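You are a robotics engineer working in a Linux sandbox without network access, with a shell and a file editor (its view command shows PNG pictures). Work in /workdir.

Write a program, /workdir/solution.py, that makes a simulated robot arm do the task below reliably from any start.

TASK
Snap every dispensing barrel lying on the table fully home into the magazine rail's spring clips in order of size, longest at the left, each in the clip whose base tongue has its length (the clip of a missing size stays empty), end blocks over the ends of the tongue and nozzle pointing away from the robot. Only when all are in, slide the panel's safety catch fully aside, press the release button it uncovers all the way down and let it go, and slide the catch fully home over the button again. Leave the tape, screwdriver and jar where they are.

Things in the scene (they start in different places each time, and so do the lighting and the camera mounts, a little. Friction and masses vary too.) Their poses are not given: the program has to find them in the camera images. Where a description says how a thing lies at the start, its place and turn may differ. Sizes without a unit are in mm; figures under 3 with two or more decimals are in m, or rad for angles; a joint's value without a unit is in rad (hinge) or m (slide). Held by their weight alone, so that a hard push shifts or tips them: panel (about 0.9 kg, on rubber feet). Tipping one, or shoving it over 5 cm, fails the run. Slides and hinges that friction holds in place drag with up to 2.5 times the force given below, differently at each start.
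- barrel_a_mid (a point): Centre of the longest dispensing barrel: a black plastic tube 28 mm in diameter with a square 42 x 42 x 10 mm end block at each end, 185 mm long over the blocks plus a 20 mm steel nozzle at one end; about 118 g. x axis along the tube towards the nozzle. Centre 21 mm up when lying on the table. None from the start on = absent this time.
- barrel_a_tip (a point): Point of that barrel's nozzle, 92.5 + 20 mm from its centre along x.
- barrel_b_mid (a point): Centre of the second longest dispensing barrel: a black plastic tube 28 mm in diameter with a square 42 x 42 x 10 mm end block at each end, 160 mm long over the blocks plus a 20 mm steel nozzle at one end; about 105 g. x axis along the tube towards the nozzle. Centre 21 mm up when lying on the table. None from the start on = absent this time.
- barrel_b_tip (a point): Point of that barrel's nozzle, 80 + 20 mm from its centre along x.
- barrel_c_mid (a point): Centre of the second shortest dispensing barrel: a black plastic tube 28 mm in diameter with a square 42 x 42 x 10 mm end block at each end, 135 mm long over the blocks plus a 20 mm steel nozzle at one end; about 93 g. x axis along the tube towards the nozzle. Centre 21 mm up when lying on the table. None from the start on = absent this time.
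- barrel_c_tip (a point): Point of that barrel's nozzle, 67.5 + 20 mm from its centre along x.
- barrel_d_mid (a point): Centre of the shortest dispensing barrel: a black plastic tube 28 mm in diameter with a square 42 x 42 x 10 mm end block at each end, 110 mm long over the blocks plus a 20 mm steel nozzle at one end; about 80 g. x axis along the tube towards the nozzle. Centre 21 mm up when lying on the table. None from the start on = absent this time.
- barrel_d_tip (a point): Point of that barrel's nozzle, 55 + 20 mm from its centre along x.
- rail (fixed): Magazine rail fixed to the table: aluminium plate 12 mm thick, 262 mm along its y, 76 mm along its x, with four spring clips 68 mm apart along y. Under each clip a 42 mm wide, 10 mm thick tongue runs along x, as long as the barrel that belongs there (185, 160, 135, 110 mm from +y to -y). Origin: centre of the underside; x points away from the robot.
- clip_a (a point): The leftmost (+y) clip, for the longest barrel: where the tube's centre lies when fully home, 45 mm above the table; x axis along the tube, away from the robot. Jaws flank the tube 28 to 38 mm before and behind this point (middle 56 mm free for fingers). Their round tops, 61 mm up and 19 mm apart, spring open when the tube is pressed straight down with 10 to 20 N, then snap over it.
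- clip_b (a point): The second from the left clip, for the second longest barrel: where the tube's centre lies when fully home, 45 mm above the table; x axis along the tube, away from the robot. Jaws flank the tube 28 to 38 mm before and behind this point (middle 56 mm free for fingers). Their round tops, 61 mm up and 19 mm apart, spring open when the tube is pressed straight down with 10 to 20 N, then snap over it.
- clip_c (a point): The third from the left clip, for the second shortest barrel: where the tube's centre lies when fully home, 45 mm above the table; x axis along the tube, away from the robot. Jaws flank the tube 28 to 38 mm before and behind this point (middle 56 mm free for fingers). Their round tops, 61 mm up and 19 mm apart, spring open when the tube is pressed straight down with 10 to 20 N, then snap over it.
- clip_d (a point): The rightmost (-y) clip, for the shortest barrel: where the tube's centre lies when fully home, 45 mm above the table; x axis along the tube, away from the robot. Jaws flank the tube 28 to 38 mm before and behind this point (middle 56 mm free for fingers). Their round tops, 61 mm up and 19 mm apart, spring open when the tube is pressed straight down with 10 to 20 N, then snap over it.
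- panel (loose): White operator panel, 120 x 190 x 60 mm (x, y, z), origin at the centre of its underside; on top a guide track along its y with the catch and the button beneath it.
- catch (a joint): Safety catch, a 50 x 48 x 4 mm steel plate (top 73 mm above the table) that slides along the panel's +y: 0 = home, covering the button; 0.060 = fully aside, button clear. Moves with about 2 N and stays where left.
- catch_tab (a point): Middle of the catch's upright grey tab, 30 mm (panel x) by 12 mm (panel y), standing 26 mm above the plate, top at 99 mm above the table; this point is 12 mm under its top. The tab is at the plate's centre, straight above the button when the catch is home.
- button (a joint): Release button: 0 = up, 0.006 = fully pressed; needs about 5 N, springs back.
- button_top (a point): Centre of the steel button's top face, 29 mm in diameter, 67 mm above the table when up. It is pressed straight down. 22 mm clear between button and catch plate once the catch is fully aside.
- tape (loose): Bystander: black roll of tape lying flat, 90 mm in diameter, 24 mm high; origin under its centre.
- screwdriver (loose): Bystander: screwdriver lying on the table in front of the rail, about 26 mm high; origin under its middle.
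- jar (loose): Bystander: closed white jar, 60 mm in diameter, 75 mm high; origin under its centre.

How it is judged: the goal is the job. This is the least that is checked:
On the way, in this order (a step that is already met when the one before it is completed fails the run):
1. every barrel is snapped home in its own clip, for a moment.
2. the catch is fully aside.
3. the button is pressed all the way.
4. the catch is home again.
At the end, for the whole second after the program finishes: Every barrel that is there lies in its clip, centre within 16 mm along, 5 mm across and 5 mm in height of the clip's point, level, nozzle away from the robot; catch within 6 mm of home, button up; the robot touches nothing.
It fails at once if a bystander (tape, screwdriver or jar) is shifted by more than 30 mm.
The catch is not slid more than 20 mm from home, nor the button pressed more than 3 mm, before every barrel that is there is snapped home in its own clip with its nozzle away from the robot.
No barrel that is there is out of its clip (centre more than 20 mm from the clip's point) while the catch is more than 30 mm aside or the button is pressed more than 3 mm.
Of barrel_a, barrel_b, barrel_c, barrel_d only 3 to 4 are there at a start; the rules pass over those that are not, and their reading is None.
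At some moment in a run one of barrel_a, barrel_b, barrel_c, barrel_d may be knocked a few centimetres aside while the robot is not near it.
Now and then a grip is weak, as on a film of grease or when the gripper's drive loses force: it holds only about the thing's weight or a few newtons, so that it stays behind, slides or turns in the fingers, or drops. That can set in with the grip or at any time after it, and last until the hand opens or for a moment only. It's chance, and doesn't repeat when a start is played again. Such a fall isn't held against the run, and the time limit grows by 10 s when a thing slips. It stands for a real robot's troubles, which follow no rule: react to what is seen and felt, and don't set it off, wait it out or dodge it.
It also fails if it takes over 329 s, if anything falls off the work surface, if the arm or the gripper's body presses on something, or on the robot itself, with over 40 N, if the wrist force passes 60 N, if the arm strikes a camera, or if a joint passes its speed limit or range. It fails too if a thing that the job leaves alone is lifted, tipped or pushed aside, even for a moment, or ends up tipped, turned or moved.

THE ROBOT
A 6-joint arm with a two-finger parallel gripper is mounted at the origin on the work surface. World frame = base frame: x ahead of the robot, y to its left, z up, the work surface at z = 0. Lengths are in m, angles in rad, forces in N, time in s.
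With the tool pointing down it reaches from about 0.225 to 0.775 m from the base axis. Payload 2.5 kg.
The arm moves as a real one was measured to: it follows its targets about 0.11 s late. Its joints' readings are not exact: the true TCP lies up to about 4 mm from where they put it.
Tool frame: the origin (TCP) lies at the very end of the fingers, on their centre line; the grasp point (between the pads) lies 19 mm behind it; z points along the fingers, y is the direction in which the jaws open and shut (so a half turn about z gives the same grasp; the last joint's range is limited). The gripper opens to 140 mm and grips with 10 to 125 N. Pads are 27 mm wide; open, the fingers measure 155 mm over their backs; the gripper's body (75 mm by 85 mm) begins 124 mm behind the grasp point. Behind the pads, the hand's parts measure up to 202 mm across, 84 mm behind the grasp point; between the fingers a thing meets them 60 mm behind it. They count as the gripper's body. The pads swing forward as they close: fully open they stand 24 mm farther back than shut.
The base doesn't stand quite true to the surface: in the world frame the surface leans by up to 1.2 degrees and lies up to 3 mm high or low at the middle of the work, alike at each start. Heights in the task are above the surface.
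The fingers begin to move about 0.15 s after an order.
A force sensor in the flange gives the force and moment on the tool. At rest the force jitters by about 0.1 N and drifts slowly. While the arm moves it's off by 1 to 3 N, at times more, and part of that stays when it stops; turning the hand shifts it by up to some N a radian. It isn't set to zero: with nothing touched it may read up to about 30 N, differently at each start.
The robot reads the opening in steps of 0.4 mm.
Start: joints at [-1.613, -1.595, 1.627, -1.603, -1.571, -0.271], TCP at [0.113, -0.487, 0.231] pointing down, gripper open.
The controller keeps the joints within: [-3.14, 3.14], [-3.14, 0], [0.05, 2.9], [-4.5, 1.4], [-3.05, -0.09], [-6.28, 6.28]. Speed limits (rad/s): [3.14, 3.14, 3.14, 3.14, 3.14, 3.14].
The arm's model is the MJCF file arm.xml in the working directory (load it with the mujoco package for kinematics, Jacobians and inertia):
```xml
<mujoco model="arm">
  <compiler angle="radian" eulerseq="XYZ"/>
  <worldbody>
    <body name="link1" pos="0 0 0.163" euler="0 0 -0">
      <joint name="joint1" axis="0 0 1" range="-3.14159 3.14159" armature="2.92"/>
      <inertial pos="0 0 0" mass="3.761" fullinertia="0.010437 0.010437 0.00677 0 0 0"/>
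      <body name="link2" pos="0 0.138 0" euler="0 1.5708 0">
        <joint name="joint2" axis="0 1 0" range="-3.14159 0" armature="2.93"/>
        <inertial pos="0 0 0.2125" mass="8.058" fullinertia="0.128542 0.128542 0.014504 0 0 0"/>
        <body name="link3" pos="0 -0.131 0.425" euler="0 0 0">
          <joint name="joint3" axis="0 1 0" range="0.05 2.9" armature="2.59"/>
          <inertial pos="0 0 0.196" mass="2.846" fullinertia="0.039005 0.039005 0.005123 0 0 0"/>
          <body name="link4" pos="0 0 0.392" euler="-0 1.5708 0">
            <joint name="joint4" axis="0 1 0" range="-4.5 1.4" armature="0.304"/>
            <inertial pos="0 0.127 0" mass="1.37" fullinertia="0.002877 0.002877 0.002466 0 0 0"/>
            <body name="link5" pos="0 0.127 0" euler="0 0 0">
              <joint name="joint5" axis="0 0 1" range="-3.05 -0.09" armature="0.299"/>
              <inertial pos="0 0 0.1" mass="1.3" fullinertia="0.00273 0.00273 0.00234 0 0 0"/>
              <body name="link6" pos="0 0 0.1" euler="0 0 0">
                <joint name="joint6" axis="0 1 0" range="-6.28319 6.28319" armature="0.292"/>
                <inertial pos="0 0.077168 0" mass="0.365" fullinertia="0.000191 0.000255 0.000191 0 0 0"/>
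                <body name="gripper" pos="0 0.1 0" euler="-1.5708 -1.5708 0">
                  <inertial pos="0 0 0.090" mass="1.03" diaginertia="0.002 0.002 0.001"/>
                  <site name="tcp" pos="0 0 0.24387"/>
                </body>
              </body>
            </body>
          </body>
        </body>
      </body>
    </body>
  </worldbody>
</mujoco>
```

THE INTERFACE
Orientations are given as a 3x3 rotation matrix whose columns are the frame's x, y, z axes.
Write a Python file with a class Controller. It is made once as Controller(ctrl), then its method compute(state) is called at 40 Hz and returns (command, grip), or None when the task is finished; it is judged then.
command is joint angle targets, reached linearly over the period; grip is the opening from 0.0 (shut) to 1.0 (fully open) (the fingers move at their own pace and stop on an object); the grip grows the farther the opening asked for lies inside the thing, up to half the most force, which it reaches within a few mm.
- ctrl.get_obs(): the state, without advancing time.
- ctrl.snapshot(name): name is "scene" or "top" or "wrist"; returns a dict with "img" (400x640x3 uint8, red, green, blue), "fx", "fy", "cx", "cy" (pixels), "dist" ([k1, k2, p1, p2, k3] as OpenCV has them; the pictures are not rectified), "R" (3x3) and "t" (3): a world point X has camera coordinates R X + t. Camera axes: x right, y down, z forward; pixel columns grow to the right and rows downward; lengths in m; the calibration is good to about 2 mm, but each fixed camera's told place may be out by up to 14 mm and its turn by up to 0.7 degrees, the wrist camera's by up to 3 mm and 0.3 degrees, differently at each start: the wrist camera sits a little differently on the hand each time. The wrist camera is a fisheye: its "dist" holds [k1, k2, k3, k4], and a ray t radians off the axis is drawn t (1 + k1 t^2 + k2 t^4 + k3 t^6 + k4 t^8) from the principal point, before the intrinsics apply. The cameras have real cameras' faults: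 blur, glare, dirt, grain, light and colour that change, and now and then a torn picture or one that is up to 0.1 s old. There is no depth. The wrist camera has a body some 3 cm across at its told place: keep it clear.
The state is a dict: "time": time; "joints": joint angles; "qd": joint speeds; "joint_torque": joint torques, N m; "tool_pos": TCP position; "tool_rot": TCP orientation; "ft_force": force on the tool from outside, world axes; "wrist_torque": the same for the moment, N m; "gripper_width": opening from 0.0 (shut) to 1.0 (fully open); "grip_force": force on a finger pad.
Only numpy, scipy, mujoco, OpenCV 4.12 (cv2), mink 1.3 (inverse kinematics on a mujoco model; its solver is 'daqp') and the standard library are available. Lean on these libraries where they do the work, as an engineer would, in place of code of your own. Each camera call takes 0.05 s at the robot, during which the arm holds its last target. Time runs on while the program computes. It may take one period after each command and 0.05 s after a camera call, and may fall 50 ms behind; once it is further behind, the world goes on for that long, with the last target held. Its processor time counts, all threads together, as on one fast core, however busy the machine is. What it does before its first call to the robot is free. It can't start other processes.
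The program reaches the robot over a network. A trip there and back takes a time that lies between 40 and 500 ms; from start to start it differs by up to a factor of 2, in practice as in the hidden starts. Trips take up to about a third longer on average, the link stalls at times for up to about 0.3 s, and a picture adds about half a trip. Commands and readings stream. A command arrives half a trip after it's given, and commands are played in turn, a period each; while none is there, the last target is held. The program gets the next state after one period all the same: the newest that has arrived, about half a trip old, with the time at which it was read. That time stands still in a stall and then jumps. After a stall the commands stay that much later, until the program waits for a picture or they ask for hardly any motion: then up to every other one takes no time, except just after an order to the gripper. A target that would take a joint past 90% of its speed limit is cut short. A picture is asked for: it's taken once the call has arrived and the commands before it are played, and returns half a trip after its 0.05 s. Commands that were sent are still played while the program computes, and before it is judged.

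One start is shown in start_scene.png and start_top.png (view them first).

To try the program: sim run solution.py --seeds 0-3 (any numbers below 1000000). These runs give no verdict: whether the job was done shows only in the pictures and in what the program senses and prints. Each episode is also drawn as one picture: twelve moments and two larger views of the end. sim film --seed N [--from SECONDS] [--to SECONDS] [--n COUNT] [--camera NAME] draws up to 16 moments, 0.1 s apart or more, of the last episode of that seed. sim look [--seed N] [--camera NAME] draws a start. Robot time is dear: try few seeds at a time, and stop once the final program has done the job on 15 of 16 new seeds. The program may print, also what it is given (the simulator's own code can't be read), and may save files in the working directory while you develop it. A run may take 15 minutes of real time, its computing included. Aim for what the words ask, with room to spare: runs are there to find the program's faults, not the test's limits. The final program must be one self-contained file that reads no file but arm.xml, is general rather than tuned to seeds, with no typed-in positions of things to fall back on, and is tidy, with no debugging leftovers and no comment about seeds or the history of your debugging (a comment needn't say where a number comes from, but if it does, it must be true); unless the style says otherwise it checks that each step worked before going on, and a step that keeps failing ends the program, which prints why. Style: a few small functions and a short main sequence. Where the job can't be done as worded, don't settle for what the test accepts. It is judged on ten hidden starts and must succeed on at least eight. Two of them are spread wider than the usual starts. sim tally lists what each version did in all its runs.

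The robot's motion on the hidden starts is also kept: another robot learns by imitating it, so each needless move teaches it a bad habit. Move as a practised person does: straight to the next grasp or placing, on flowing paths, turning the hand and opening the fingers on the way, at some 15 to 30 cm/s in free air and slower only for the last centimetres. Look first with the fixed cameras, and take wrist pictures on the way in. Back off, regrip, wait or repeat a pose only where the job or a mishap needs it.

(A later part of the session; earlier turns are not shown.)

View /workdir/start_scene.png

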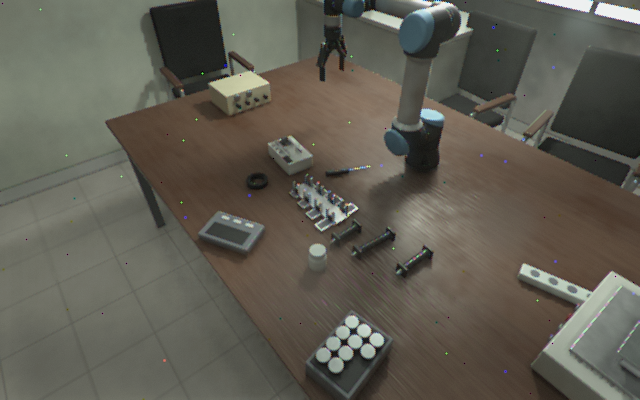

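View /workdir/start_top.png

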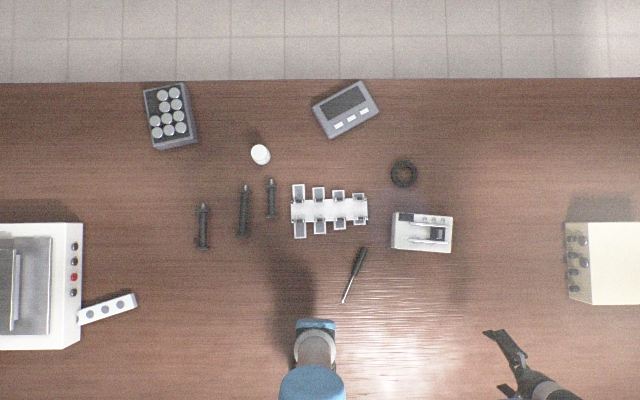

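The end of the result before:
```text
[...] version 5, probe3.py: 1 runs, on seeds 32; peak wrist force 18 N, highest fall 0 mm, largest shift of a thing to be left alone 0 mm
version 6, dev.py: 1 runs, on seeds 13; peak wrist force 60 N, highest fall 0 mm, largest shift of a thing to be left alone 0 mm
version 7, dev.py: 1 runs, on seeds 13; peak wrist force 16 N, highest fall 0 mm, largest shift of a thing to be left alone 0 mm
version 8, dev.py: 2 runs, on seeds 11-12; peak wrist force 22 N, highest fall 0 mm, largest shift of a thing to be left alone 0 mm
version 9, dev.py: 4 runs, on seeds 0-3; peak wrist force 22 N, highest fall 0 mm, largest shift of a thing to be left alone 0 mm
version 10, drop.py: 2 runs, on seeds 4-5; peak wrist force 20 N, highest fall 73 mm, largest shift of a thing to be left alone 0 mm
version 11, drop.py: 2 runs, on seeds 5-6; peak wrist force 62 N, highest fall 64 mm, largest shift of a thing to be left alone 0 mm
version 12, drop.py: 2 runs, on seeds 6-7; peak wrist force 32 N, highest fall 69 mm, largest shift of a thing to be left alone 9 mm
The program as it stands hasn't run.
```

View /workdir/pics/film_28_6.png

```bash
cd /workdir && cat rl.py sv.py fv2.py; python rl.py 6022 a.png; ls pics | tail
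```

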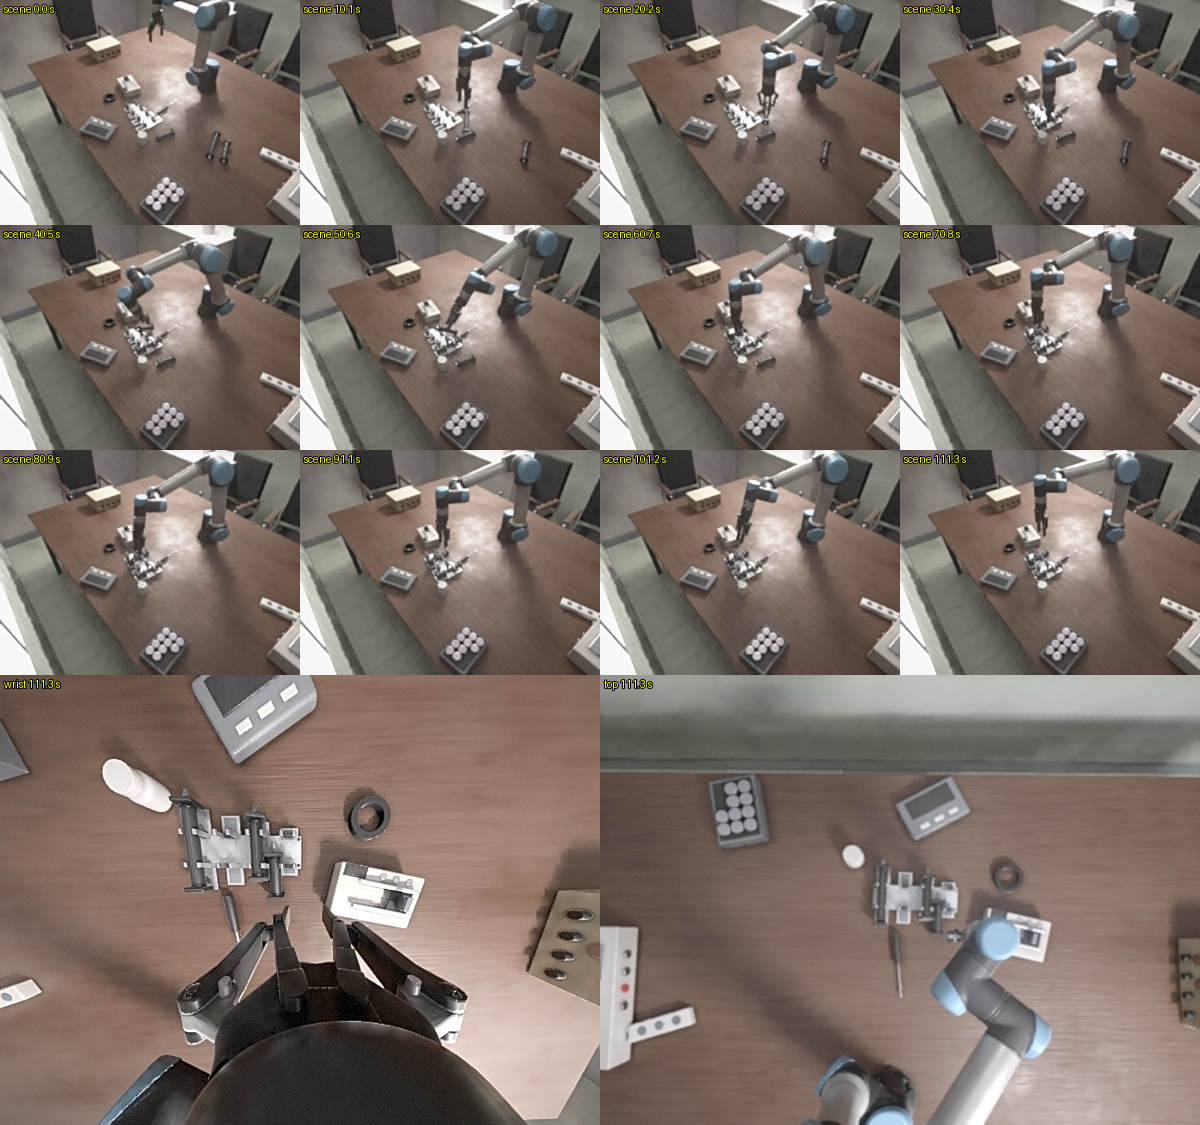

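```text
import pickle,numpy as np,sys,glob,os
from mont import mont
np.set_printoptions(precision=4,suppress=True,linewidth=170)
X=[]
def load(fn):
    if not os.path.exists(fn): fn=glob.glob('data/run_*%s*.pkl'%fn)[0]
    f=open(fn,'rb');S=[];L=[]
    while True:
        try:k,v=pickle.load(f)
        except Exception:break
        (S if k=='shot' else L if k=='log' else X).append(v)
    return S,L
if __name__=='__main__':
    S,L=load(sys.argv[1])
    if len(sys.argv)==3:
        import cv2
        ims=[cv2.putText(p['img'].copy(),'%d %.1f'%(i,p['st']['time']),(5,20),0,.7,(0,255,0),2) for i,p in enumerate(S)]
        mont(ims,sys.argv[2],3)
    else:
        a,b,n=map(float,sys.argv[2:5]);L=[l for l in L if a<=l[0]['time']<=b];f0=L[0][0]['ft_force']
        for s,t,g in L[::int(n)]: print('%.2f'%s['time'],(t[:3]*1e3).round(1),(s['tool_pos']*1e3).round(1),(s['ft_force']-f0).round(1),'%.1f %.0f'%(s['gripper_width']*140,s['grip_force']))
from hv import *
mont([cv2.putText(np.uint8(255*(at(*a.split(':')[:1],float(a.split(':')[1]))['img']/255.)**.75),a,(5,20),0,.7,(0,255,0),2) for a in sys.argv[1:]],'a.png',3)
from hv import *
import rl,lib
def cases():
    for fn in sorted(glob.glob('data/run_*')):
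        rl.X.clear();S,L=load(fn)
        for x in list(rl.X):
            i=max(k for k,p in enumerate(S) if p['st']['time']<=x['t']+1e-6)
            sc=Scene(x['scene']['rail'],x['scene']['panel']);sc.__dict__.update(x['scene'])
            yield fn[-8:-4],x,sc,S[i-x['n']+1:i+1]
if __name__=='__main__':
  ims=[]
  for r,x,sc,ps in cases():
    if len(sys.argv)>1 and r not in sys.argv[1:]: continue
    vs=[mk(p) for p in ps];t=time.process_time();vs=[singling_out(v,sc,x['name']) for v in vs];f=spot_fallen(vs[0],sc,x['name'],x['area'])
    if x['n']==2 and f is not None: f=triangulate(vs,sc,x['name'],f)
    if f is not None: f=refine(vs,BARRELS[x['name']],f,(1e-5,0,0,0,0),[NARROW])
    print(r,'%.1f'%x['t'],x['n'],x['name'],f and '%s q%.2f s%.3f'%f,'%.2f'%(time.process_time()-t))
    im=cv2.resize(crop(ps[0]),None,fx=.6,fy=.6,interpolation=cv2.INTER_AREA);cv2.putText(im,'%s %.1f n%d'%(r,x['t'],x['n']),(3,15),0,.5,(255,255,0))
    if f: 
        for u in vs[0].pixels(outline(vs[0],BARRELS[x['name']],f.pose)[0]): cv2.circle(im,tuple(np.int32((u-(220,60)+.5)*1.32)),0,(0,255,0),-1)
    ims.append(im)
  mont(ims,'a.png',6)
look_27.png
look_28.png
look_29.png
look_3.png
look_4.png
look_5.png
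look_6.png
look_7.png
look_8.png
look_9.png
```

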